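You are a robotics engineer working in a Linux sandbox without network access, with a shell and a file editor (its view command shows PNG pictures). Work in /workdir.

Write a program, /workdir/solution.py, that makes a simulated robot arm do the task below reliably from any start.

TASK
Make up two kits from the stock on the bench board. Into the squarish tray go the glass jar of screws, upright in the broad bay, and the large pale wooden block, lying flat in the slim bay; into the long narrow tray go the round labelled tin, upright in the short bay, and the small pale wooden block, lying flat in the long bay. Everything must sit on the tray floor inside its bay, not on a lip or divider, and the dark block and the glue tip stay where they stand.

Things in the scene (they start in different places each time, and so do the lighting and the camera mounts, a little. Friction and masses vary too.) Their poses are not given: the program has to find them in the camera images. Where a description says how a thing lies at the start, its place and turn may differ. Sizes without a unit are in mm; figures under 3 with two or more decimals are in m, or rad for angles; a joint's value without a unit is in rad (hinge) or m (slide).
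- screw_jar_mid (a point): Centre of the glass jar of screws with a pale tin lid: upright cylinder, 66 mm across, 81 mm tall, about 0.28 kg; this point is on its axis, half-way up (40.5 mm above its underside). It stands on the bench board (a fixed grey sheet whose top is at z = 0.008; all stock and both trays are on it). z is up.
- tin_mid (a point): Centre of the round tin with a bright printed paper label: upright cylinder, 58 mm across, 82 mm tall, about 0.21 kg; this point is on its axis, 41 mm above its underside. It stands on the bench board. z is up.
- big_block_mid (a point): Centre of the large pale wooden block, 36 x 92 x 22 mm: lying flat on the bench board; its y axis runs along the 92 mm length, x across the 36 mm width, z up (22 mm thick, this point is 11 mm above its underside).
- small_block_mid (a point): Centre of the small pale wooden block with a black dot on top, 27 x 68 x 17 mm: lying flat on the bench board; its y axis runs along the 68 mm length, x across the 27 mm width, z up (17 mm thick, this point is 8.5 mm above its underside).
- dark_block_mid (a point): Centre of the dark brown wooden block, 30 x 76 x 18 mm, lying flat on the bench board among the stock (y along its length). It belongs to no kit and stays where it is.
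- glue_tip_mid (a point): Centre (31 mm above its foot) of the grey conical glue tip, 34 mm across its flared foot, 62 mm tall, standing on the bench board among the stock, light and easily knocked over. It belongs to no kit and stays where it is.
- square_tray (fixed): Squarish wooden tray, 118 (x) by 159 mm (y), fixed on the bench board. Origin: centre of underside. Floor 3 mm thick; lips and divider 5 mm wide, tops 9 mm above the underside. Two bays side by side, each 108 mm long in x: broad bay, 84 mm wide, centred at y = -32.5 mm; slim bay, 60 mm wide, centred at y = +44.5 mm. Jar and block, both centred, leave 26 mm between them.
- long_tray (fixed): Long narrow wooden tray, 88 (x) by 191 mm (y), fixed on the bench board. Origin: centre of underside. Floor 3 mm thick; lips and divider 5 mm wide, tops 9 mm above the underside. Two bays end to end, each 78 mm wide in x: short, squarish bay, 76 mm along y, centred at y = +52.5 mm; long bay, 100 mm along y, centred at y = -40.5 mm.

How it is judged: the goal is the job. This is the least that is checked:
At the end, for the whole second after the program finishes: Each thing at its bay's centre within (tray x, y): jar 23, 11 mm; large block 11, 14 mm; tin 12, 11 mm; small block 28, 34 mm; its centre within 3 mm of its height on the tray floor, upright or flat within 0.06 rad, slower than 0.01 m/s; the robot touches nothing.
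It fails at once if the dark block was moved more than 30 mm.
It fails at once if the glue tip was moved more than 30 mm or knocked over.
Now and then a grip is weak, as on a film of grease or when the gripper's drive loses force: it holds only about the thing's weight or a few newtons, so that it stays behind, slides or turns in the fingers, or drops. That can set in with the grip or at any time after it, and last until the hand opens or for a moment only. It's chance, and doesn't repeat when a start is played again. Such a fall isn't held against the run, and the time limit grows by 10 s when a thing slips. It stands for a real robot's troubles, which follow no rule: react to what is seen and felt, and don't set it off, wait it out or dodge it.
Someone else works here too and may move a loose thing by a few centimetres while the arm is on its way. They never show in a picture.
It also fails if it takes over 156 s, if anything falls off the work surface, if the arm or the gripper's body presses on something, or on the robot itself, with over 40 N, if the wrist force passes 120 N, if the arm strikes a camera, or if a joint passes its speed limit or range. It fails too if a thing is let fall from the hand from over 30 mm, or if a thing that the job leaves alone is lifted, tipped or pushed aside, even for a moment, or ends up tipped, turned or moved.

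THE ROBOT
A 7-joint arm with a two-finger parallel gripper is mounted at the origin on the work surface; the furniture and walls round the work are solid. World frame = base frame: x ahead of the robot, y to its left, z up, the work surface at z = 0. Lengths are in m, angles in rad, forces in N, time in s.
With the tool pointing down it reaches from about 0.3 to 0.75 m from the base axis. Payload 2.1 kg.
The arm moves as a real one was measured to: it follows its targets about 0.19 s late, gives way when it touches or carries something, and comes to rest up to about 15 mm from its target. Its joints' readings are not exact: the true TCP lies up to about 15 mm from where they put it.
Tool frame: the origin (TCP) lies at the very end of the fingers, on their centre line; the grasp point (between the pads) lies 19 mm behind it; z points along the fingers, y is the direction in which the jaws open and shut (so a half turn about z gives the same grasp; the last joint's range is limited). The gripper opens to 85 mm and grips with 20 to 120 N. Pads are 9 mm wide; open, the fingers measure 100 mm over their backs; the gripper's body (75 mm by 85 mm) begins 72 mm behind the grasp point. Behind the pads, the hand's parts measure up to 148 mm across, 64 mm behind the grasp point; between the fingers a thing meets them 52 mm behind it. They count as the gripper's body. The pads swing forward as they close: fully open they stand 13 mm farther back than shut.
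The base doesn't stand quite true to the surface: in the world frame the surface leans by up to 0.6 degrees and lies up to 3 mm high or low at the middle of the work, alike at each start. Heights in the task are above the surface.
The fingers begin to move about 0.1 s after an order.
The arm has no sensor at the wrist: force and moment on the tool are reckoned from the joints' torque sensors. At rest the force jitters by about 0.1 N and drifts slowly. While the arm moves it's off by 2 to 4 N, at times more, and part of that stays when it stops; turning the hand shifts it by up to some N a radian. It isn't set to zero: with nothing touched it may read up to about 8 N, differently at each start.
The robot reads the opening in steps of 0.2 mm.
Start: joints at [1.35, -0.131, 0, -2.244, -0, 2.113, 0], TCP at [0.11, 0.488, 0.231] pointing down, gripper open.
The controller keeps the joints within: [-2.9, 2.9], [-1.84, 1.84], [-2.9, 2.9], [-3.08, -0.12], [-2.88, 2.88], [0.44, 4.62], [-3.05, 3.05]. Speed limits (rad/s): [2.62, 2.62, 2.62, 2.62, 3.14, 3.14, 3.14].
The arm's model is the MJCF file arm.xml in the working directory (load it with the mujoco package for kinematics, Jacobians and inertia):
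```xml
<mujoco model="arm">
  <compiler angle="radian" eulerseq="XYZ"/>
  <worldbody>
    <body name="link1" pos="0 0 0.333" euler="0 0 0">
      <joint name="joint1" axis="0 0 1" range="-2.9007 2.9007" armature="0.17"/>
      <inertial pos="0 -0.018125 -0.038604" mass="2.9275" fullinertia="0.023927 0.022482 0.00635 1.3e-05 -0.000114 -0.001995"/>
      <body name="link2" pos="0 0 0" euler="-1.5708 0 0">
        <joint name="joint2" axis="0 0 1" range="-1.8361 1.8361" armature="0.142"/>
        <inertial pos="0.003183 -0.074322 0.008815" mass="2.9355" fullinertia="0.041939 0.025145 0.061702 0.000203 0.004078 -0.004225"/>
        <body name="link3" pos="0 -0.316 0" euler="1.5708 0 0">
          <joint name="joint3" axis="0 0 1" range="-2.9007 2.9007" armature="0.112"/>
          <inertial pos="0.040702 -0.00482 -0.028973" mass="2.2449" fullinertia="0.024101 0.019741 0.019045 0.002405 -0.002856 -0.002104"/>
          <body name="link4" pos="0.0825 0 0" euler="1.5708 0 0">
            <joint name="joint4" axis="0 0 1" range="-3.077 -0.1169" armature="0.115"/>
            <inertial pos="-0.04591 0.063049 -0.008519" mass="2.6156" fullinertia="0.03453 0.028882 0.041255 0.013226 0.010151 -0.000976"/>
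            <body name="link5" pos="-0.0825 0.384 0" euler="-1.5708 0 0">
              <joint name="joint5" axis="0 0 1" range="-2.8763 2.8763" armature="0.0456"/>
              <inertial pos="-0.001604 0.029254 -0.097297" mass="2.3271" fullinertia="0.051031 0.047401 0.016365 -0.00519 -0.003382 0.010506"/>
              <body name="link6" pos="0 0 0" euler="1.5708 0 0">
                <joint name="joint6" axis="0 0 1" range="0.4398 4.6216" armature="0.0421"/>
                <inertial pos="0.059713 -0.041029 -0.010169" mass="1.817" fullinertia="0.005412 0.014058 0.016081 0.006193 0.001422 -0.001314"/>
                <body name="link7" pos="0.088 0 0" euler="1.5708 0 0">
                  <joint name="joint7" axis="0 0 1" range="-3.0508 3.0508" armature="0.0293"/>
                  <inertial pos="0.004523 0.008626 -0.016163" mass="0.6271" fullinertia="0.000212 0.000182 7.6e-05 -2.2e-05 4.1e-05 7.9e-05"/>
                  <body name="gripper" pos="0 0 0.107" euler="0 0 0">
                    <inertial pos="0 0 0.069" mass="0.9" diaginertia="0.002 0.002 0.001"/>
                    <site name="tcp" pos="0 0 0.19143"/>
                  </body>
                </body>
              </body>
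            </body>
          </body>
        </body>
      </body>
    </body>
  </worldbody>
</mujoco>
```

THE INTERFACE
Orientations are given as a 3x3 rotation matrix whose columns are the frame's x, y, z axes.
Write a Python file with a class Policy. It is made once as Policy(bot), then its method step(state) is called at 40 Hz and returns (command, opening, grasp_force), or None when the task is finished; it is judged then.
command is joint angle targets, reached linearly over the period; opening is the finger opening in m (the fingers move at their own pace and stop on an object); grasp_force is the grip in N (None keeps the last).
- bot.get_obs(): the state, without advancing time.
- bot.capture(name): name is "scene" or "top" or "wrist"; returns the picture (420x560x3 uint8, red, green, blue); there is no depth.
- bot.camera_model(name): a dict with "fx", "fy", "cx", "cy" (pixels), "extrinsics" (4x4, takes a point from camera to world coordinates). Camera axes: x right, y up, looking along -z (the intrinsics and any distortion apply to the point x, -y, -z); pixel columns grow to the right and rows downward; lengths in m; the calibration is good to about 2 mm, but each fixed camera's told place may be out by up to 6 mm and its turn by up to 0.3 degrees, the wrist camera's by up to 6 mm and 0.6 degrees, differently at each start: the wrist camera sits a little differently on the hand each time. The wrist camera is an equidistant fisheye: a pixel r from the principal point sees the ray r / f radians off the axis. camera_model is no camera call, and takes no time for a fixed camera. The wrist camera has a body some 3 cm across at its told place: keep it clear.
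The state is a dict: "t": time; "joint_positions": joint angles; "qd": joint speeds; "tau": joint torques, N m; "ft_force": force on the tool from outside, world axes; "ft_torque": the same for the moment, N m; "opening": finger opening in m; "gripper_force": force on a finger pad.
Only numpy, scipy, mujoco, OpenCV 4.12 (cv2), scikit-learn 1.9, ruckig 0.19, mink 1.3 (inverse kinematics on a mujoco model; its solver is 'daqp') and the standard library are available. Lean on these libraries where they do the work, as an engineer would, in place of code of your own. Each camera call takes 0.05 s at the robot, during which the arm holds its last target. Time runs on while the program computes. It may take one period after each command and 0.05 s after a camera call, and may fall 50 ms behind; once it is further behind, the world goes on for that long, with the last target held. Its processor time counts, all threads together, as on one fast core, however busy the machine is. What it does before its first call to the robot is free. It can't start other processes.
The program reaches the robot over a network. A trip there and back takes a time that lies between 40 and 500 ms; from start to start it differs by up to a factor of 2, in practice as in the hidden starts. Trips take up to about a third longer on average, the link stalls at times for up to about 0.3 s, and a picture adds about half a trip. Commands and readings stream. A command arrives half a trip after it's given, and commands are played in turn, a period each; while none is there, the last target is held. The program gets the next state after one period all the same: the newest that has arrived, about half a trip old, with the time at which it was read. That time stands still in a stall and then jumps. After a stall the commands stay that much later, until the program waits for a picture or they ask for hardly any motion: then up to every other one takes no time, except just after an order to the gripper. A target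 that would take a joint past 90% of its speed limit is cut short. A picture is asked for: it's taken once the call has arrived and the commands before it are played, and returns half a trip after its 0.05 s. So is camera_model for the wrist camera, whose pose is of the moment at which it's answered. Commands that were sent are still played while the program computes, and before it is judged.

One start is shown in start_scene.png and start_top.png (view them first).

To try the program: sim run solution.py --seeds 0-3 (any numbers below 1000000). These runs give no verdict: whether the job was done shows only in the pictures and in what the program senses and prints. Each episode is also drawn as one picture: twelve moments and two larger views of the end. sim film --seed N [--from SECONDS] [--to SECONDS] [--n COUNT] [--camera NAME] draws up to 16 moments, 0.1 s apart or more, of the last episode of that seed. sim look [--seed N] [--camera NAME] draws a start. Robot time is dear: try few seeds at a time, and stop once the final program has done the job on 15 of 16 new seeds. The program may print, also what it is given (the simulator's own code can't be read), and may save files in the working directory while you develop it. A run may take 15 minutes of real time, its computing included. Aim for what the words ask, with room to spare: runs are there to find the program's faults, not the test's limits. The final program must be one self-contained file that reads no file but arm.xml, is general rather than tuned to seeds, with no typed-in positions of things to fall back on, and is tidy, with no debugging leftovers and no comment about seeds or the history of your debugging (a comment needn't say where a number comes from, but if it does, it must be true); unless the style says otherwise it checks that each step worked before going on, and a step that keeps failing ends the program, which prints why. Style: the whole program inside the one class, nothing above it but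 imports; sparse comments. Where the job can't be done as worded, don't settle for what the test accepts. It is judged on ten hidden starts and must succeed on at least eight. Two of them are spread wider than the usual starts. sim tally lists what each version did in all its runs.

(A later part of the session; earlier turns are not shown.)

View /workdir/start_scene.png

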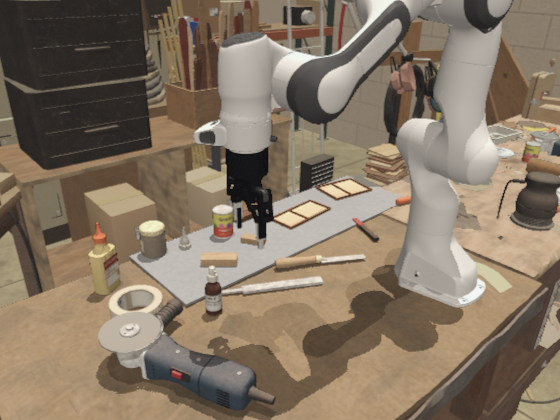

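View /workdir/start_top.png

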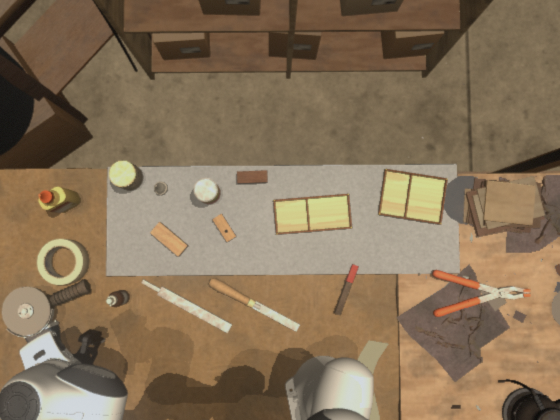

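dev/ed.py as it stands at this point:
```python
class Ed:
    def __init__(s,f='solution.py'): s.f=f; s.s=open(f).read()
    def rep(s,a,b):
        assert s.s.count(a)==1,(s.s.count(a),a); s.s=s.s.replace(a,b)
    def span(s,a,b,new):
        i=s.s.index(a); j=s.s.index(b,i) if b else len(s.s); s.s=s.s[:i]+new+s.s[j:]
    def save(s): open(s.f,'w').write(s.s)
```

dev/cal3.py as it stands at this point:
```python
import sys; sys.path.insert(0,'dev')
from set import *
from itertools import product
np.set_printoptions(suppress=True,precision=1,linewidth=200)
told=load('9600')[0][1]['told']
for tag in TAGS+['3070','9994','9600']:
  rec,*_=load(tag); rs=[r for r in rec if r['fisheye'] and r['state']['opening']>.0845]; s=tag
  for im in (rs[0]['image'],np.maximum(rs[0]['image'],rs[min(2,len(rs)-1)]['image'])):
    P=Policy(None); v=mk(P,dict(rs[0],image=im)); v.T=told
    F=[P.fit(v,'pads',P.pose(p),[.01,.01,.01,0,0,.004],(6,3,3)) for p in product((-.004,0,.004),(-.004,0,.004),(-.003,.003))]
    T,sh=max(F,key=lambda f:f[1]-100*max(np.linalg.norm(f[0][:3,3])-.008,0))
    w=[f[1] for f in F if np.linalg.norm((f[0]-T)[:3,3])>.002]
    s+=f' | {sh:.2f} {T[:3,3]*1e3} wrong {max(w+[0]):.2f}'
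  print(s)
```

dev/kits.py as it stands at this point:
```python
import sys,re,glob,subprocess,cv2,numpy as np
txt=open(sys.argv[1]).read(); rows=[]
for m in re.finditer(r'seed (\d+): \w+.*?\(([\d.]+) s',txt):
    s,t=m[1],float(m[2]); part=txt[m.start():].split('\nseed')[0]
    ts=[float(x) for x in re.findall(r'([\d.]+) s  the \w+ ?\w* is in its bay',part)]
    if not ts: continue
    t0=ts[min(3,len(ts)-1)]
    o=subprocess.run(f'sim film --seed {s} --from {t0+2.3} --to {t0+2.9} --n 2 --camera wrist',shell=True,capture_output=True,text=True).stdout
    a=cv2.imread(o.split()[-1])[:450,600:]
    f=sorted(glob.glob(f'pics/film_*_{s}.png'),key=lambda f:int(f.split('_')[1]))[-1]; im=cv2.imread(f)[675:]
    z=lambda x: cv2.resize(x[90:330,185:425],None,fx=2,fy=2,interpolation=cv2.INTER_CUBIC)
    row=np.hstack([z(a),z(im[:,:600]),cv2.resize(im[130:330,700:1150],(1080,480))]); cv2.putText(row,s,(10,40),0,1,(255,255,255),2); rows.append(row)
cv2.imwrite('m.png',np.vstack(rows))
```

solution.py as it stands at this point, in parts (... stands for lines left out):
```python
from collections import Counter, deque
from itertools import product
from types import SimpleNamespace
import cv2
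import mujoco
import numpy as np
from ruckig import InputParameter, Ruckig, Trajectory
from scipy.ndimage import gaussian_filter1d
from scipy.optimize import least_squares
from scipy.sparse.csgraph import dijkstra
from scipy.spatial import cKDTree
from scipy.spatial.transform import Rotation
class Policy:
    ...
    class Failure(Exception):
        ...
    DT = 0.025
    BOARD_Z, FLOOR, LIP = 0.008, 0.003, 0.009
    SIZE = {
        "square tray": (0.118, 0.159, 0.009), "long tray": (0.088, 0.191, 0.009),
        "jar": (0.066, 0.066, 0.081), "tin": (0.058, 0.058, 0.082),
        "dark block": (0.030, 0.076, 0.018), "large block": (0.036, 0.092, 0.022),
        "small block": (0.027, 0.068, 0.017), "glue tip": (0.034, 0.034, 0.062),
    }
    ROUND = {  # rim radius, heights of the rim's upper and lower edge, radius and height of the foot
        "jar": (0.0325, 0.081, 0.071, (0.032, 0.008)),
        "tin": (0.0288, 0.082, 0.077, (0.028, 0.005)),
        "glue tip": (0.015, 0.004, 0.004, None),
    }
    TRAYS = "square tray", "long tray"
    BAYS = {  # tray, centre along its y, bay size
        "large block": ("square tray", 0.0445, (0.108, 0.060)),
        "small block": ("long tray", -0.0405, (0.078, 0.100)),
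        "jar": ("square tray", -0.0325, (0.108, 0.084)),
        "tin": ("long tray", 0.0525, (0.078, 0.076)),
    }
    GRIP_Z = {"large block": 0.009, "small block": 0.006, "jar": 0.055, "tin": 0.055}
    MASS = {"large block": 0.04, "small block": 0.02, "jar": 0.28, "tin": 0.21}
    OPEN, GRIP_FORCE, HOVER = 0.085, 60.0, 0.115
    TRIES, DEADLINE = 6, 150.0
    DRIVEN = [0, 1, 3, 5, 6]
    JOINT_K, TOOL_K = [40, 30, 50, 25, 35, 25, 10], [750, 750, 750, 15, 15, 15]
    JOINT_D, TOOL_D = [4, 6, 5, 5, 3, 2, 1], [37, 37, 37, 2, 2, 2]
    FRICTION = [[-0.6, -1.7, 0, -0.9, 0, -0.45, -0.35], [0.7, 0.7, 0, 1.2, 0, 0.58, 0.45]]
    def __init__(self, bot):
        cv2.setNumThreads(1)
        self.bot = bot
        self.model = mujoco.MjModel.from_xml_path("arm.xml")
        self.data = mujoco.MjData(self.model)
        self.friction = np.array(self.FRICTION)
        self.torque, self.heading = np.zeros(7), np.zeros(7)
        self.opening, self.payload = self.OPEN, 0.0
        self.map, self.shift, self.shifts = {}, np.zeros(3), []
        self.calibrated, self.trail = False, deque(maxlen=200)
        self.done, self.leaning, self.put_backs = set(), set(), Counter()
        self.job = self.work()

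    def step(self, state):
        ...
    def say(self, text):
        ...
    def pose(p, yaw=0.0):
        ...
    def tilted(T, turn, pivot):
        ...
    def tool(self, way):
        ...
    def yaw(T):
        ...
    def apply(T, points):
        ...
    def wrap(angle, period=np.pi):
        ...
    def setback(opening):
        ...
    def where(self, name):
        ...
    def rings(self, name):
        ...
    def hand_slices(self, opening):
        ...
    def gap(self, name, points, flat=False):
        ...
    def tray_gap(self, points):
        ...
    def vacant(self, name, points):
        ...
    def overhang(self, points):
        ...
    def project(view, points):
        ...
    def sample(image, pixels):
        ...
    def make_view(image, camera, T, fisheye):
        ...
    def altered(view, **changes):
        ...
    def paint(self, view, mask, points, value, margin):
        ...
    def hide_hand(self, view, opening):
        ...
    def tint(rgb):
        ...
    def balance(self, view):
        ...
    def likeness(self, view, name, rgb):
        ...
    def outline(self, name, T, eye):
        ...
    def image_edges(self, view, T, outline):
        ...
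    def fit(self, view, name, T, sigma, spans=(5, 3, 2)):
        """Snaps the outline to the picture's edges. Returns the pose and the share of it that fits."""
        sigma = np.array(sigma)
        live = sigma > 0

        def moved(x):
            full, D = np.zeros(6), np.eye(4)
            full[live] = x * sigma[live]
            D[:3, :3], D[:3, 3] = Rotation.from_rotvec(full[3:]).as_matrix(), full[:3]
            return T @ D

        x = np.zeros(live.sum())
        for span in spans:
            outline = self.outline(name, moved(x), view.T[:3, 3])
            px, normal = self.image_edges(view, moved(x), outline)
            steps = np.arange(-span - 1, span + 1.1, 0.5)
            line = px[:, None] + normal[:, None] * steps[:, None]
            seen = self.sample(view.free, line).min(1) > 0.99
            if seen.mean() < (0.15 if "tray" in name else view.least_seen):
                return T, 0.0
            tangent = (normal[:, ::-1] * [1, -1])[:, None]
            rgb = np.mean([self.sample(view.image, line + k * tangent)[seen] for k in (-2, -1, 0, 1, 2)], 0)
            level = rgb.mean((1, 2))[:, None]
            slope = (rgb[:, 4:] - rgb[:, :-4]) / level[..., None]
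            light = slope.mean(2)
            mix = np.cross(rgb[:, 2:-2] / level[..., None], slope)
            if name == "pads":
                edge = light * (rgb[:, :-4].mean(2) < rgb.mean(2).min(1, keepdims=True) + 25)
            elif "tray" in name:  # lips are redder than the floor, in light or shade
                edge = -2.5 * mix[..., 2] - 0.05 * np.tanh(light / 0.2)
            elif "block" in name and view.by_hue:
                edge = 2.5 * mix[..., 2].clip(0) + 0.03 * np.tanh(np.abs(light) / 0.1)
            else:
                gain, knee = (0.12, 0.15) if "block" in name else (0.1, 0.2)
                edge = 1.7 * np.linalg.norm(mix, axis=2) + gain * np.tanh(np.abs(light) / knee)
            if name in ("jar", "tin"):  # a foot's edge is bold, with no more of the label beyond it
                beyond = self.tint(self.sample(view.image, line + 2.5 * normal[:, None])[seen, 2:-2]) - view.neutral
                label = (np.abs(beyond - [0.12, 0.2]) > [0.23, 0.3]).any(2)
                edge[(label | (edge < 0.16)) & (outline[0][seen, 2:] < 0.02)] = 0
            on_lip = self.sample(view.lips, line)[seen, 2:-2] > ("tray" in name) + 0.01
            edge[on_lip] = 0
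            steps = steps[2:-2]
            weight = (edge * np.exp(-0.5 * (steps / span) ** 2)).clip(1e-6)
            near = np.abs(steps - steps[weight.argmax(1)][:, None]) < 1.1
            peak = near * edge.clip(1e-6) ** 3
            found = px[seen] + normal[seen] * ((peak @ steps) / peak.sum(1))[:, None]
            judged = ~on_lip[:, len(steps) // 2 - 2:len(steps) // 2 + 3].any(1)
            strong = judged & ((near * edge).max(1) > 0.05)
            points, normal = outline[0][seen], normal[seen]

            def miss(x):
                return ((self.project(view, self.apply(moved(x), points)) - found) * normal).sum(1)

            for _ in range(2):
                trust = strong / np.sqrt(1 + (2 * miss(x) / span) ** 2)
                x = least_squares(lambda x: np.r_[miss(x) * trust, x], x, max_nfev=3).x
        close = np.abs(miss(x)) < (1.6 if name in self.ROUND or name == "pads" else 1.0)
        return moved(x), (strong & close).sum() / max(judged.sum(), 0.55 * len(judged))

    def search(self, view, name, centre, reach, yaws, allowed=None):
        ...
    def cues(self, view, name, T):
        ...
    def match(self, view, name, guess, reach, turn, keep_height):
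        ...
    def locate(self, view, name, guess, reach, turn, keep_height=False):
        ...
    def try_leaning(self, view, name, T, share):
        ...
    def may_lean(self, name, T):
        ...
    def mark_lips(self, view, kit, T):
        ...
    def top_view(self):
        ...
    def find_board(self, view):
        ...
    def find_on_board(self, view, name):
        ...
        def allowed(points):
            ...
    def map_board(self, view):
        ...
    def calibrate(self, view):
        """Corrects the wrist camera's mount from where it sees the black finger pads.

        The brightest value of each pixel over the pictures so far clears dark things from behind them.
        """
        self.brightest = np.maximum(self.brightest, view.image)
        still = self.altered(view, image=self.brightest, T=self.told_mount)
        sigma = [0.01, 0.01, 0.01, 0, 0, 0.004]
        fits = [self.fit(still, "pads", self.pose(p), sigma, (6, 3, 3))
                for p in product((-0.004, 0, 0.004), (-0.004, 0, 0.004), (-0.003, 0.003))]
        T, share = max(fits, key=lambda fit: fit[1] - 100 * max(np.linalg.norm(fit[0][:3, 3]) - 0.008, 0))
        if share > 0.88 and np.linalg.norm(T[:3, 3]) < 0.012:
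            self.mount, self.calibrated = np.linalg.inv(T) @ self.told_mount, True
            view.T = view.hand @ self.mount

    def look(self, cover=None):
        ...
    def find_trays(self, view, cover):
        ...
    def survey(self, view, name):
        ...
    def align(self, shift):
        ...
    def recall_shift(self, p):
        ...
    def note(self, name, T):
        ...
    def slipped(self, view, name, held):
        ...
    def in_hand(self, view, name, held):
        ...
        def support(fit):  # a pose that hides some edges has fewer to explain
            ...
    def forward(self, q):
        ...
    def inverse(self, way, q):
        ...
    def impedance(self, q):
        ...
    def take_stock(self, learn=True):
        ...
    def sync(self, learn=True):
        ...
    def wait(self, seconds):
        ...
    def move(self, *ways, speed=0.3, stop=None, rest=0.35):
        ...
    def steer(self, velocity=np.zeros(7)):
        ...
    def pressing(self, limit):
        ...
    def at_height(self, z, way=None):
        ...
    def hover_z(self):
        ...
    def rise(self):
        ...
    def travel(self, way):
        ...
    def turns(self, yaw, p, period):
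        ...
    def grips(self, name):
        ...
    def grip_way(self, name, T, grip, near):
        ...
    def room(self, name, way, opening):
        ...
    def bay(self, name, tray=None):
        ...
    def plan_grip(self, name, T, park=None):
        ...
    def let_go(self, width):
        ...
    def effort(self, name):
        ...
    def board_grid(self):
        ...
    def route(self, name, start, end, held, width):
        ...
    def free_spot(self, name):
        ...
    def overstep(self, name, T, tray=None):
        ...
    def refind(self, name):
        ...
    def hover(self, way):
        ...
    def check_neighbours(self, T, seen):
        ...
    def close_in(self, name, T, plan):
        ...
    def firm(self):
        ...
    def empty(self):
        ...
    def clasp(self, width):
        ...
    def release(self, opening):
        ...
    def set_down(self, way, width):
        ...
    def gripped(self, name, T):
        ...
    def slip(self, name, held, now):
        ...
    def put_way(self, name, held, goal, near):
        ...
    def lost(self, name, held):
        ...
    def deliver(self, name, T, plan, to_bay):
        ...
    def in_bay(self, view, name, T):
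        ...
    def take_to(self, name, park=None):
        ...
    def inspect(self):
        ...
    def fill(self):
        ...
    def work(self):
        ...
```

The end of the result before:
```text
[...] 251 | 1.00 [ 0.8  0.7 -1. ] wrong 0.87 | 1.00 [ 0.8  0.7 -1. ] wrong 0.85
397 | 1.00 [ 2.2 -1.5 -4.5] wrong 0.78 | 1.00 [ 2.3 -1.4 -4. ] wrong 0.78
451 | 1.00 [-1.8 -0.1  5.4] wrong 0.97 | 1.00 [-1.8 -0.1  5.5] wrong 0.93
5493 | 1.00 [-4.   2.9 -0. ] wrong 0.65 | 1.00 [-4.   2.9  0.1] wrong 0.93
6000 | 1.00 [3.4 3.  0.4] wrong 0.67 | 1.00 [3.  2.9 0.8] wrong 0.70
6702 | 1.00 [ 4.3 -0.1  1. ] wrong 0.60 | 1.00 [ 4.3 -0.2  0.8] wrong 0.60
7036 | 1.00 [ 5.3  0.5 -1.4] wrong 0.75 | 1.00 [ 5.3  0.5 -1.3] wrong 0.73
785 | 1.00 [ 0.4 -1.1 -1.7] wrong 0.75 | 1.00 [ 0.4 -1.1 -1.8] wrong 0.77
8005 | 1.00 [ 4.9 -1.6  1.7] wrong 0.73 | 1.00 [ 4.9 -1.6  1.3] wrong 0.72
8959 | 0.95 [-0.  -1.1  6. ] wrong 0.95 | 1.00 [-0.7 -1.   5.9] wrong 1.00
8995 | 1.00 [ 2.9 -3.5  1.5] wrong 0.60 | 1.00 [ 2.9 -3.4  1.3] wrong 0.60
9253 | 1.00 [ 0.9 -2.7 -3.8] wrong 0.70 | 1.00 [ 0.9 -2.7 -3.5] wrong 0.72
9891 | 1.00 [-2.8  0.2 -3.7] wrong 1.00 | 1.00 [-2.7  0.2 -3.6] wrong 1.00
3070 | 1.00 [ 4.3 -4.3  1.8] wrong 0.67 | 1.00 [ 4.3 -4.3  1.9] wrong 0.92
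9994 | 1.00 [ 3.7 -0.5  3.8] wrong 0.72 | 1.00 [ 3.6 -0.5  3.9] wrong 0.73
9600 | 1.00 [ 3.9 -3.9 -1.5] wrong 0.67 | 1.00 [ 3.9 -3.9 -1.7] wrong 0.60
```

```bash
cd /workdir && python - <<'E'
import sys; sys.path.insert(0,'dev')
from ed import Ed
e=Ed()
e.rep(' or name == "pads" else 1.0)',' else 1.0)')
e.rep('''        if share > 0.88 and np.linalg.norm(T[:3, 3]) < 0.012:
''','''        self.pad_share -= 0.07  # the more pictures, the less a poor fit can be due to the background
        if share > self.pad_share and np.linalg.norm(T[:3, 3]) < 0.012:
''')
e.rep('self.calibrated, self.trail = False, deque(maxlen=200)','self.calibrated, self.pad_share, self.trail = False, 0.95, deque(maxlen=200)')
e.save()
E
python dev/cal3.py
```

```text
1312 | 1.00 [ 3.2 -1.4 -0.6] wrong 0.62 | 1.00 [ 3.1 -1.4 -1.4] wrong 0.72
1504 | 1.00 [-3.6 -2.2  3. ] wrong 0.88 | 1.00 [-3.7 -2.2  2.9] wrong 0.93
1917 | 1.00 [ 0.7 -1.2 -1.1] wrong 0.68 | 1.00 [ 0.6 -1.2 -1.2] wrong 0.63
2260 | 1.00 [ 5.3 -2.7  2.3] wrong 0.67 | 0.98 [ 5.3 -2.7  2.4] wrong 0.65
251 | 1.00 [ 0.8  0.7 -1. ] wrong 0.63 | 1.00 [ 0.8  0.7 -1. ] wrong 0.78
397 | 1.00 [ 2.2 -1.5 -4.5] wrong 0.72 | 1.00 [ 2.3 -1.4 -4. ] wrong 0.60
451 | 1.00 [-1.8 -0.1  5.4] wrong 0.92 | 1.00 [-1.8 -0.1  5.5] wrong 0.90
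5493 | 1.00 [-4.   2.9 -0. ] wrong 0.58 | 1.00 [-4.   2.9  0.1] wrong 0.90
6000 | 0.97 [3.4 3.  0.4] wrong 0.63 | 1.00 [3.3 3.  0.5] wrong 0.70
6702 | 0.80 [ 4.3 -0.2  1. ] wrong 0.60 | 0.93 [ 4.3 -0.2  0.6] wrong 0.60
7036 | 1.00 [ 5.3  0.5 -1.4] wrong 0.70 | 1.00 [ 5.3  0.5 -1.3] wrong 0.68
785 | 1.00 [ 0.4 -1.1 -1.7] wrong 0.57 | 1.00 [ 0.4 -1.1 -1.8] wrong 0.57
8005 | 1.00 [ 4.9 -1.6  1.7] wrong 0.70 | 1.00 [ 4.9 -1.6  1.3] wrong 0.68
8959 | 0.85 [-0.3 -0.8  3.3] wrong 0.75 | 1.00 [-0.5 -1.2  5.5] wrong 0.78
8995 | 1.00 [ 3.  -3.5  1.5] wrong 0.57 | 1.00 [ 2.9 -3.4  1.2] wrong 0.60
9253 | 1.00 [ 0.9 -2.7 -3.8] wrong 0.65 | 1.00 [ 0.9 -2.7 -3.5] wrong 0.63
9891 | 1.00 [-2.8  0.2 -3.7] wrong 1.00 | 1.00 [-2.7  0.2 -3.6] wrong 1.00
3070 | 1.00 [ 4.3 -4.3  1.8] wrong 0.63 | 1.00 [ 4.3 -4.3  1.9] wrong 0.80
9994 | 1.00 [ 3.7 -0.5  3.8] wrong 0.63 | 1.00 [ 3.6 -0.5  3.9] wrong 0.65
9600 | 0.92 [ 3.9 -3.9 -1.5] wrong 0.57 | 0.88 [ 3.9 -3.8 -1.6] wrong 0.57
```

```bash
cd /workdir && awk 'length>120' solution.py; md5sum solution.py; sim run solution.py --seeds 236,240-242 2>&1 | tee dev/final_h.txt | grep -v drawn; python dev/kits.py dev/final_h.txt
```

View /workdir/m.png

```text
fb982e7ca496ecc7ec2cfed94f0bb6d8  solution.py
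seed 236: ran (81.05 s, 2.03 s of it while the program computed)
  peaks (forces smoothed over 0.04 s; joint_speed as a share of its limit): {'wrist_N': 15.45, 'joint_speed': 0.65}
  printed:
      10.3 s  no firm grip on the large block
      20.5 s  the large block is in its bay
      38.5 s  the small block is in its bay
      56.5 s  the jar is in its bay
      73.5 s  the tin is in its bay
      79.6 s  both kits are made up
seed 240: ran (77.08 s, 1.68 s of it while the program computed)
  peaks (forces smoothed over 0.04 s; joint_speed as a share of its limit): {'wrist_N': 15.45, 'joint_speed': 0.65}
  printed:
      17.5 s  the large block is in its bay
      35.3 s  the small block is in its bay
      52.6 s  the jar is in its bay
      69.8 s  the tin is in its bay
      75.6 s  both kits are made up
seed 241: ran (80.03 s, 2.24 s of it while the program computed)
  peaks (forces smoothed over 0.04 s; joint_speed as a share of its limit): {'wrist_N': 14.76, 'joint_speed': 0.65}
  printed:
      19.8 s  the large block is in its bay
      36.7 s  the small block is in its bay
      54.9 s  the jar is in its bay
      72.5 s  the tin is in its bay
      78.6 s  both kits are made up
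seed 242: ran (101.12 s, 2.4 s of it while the program computed)
  peaks (forces smoothed over 0.04 s; joint_speed as a share of its limit): {'wrist_N': 13.99, 'joint_speed': 0.65}; upsets: ['screw_jar was moved 24 mm at 4.0 s']
  printed:
      16.7 s  the large block is in its bay
      32.9 s  the small block is in its bay
      43.1 s  the jar is slipping; putting it back for a fresh grip
      53.1 s  the jar is slipping; putting it back for a fresh grip
      74.3 s  the jar is in its bay
      93.5 s  the tin is in its bay
      99.7 s  both kits are made up
4 run
```

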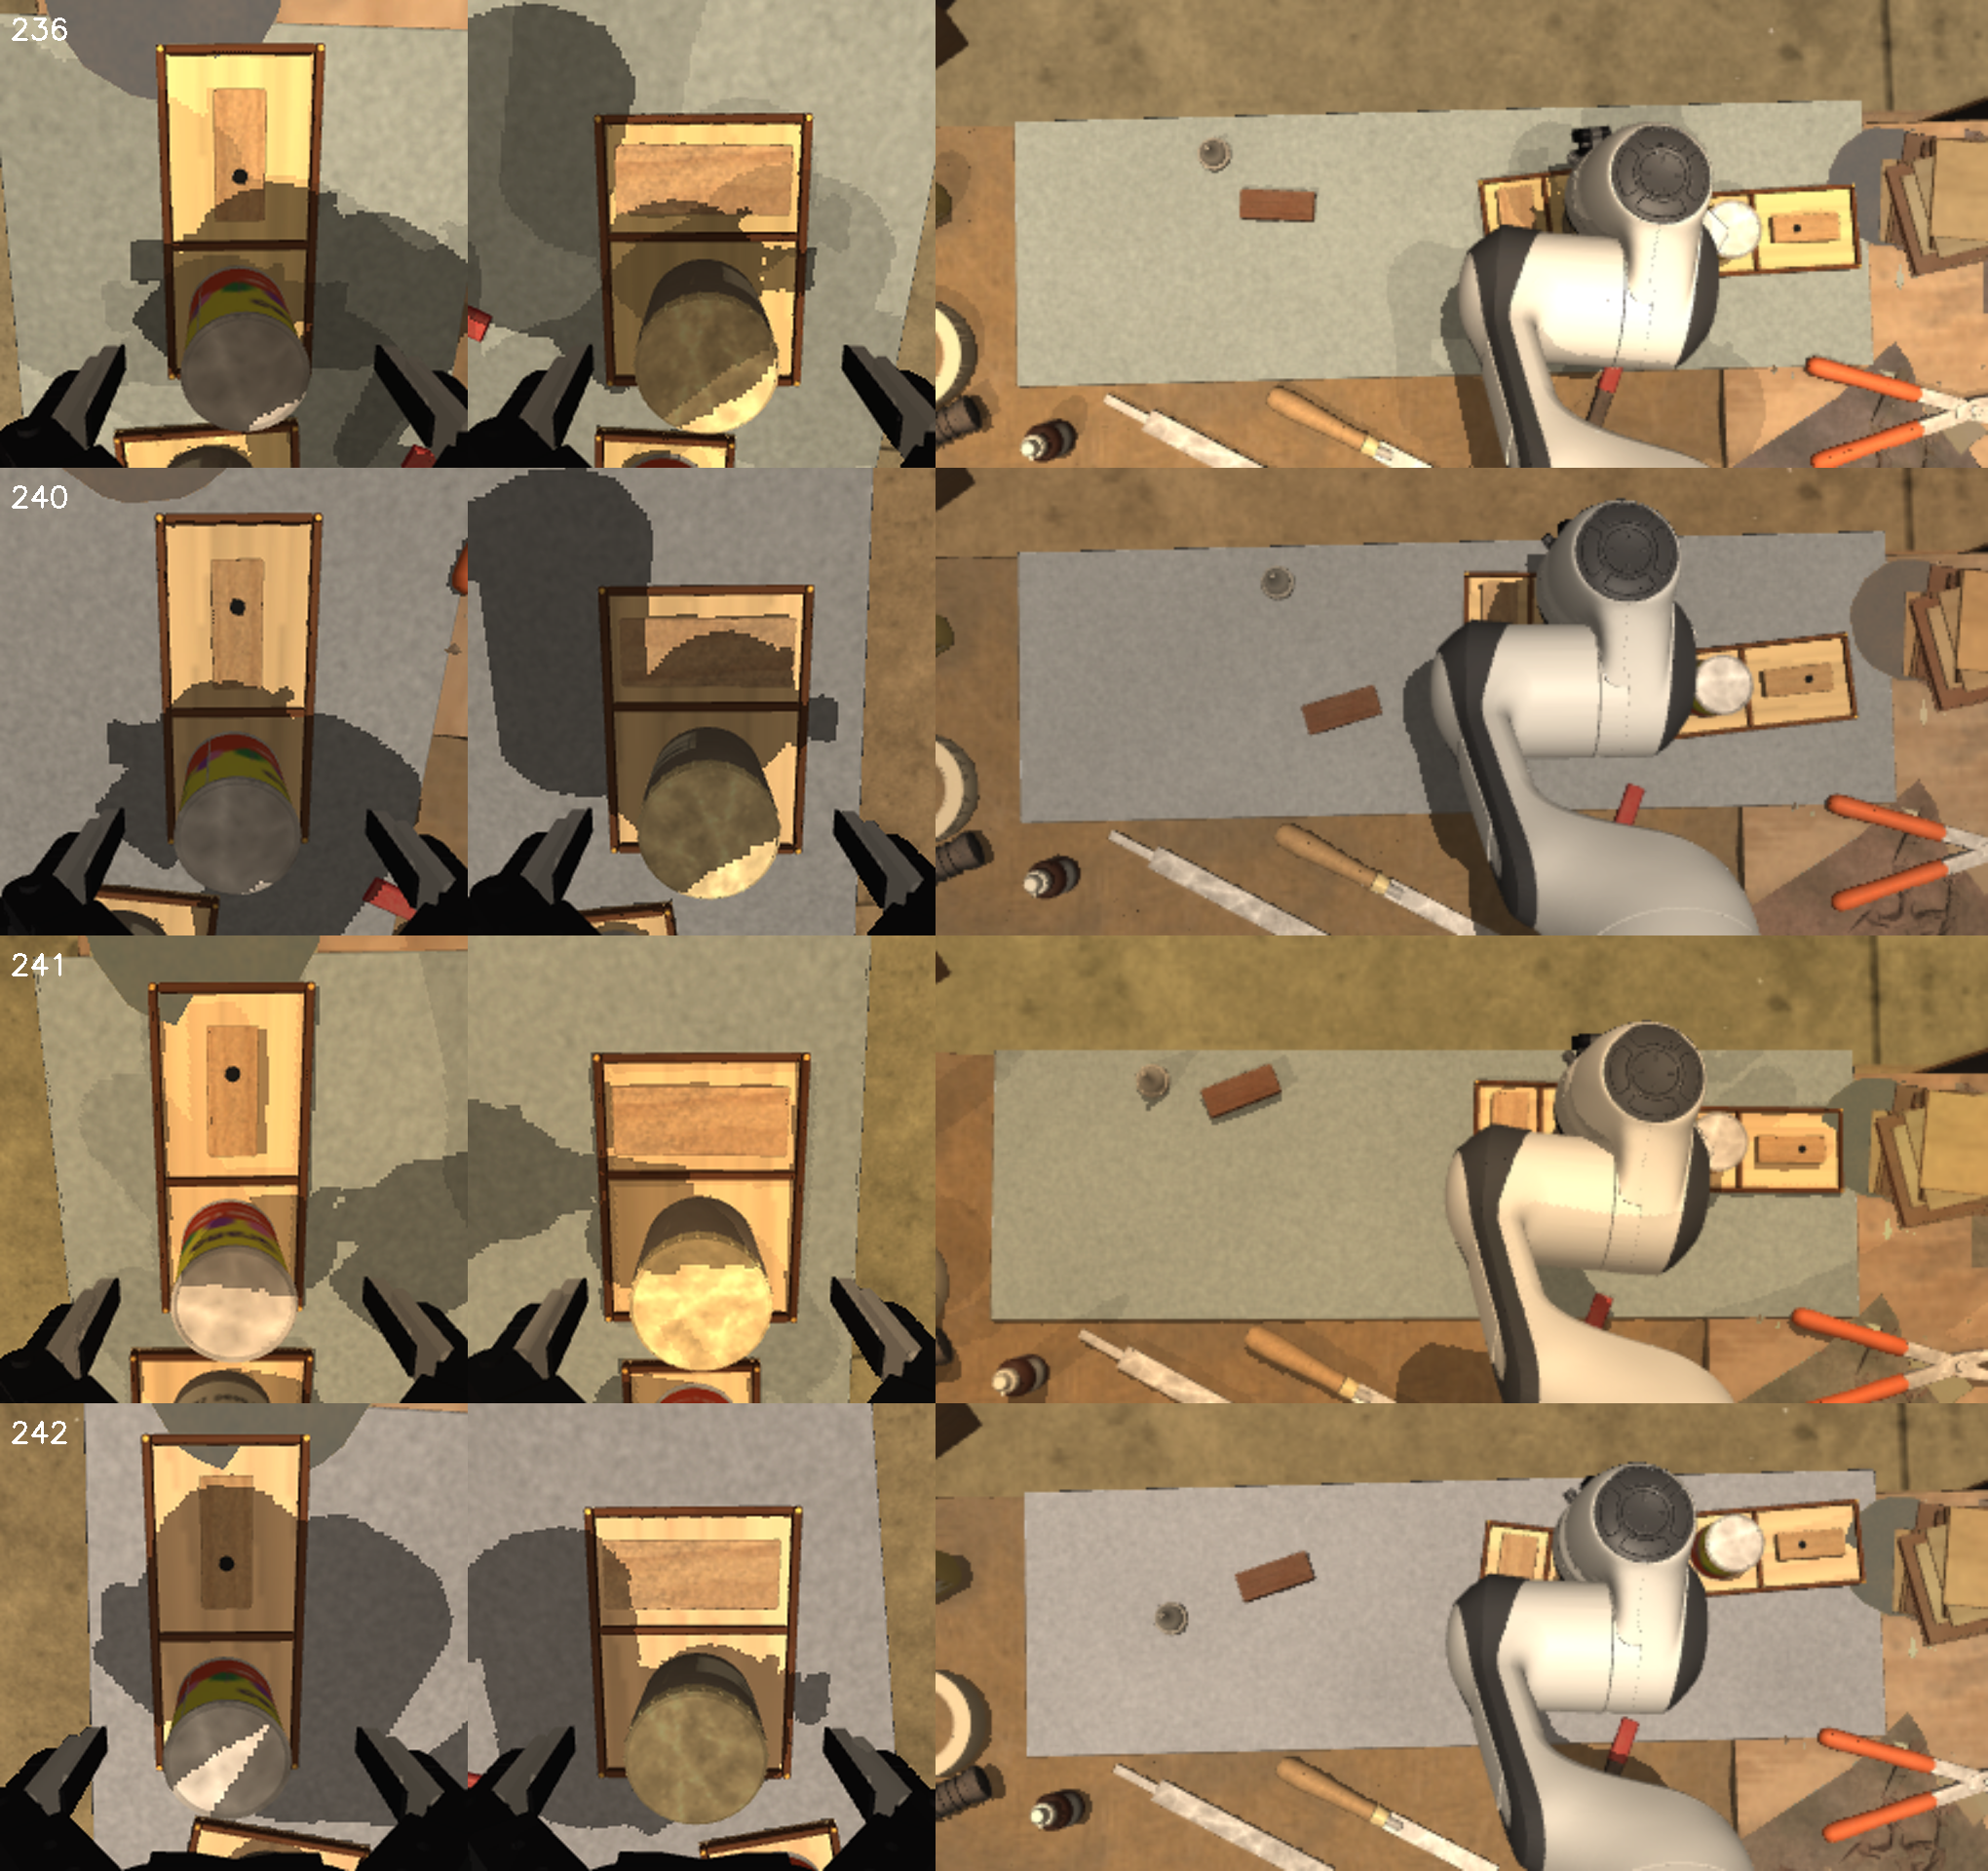

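```bash
cd /workdir && sim run solution.py --seeds 243-246 2>&1 | tee dev/final_i.txt | grep -v drawn; python dev/kits.py dev/final_i.txt
```

View /workdir/m.png

```text
seed 243: ran (85.98 s, 2.3 s of it while the program computed)
  peaks (forces smoothed over 0.04 s; joint_speed as a share of its limit): {'wrist_N': 14.16, 'joint_speed': 0.65}
  printed:
      14.5 s  no firm grip on the large block
      23.5 s  the large block is in its bay
      41.5 s  the small block is in its bay
      61.0 s  the jar is in its bay
      78.3 s  the tin is in its bay
      84.5 s  both kits are made up
seed 244: ran (75.47 s, 1.69 s of it while the program computed)
  peaks (forces smoothed over 0.04 s; joint_speed as a share of its limit): {'wrist_N': 14.96, 'joint_speed': 0.65}
  printed:
      15.7 s  the large block is in its bay
      34.7 s  the small block is in its bay
      51.6 s  the jar is in its bay
      68.3 s  the tin is in its bay
      74.0 s  both kits are made up
seed 245: ran (94.9 s, 2.42 s of it while the program computed)
  peaks (forces smoothed over 0.04 s; joint_speed as a share of its limit): {'wrist_N': 15.15, 'joint_speed': 0.65}; upsets: ['screw_jar was moved 32 mm at 3.4 s']
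  printed:
      17.3 s  the tin is in its bay
      31.5 s  the large block is in its bay
      48.5 s  the small block is in its bay
      57.5 s  the jar is slipping; putting it back for a fresh grip
      66.2 s  the jar is slipping; putting it back for a fresh grip
      85.2 s  the jar is in its bay
      87.4 s  the large block needs another look
      93.4 s  the large block is in its bay
      93.4 s  both kits are made up
seed 246: ran (80.52 s, 1.95 s of it while the program computed)
  peaks (forces smoothed over 0.04 s; joint_speed as a share of its limit): {'wrist_N': 16.44, 'joint_speed': 0.62}
  printed:
      21.2 s  the large block is in its bay
      34.8 s  the small block is in its bay
      49.7 s  the tin is in its bay
      56.6 s  no firm grip on the jar
      74.0 s  the jar is in its bay
      79.1 s  both kits are made up
4 run
```

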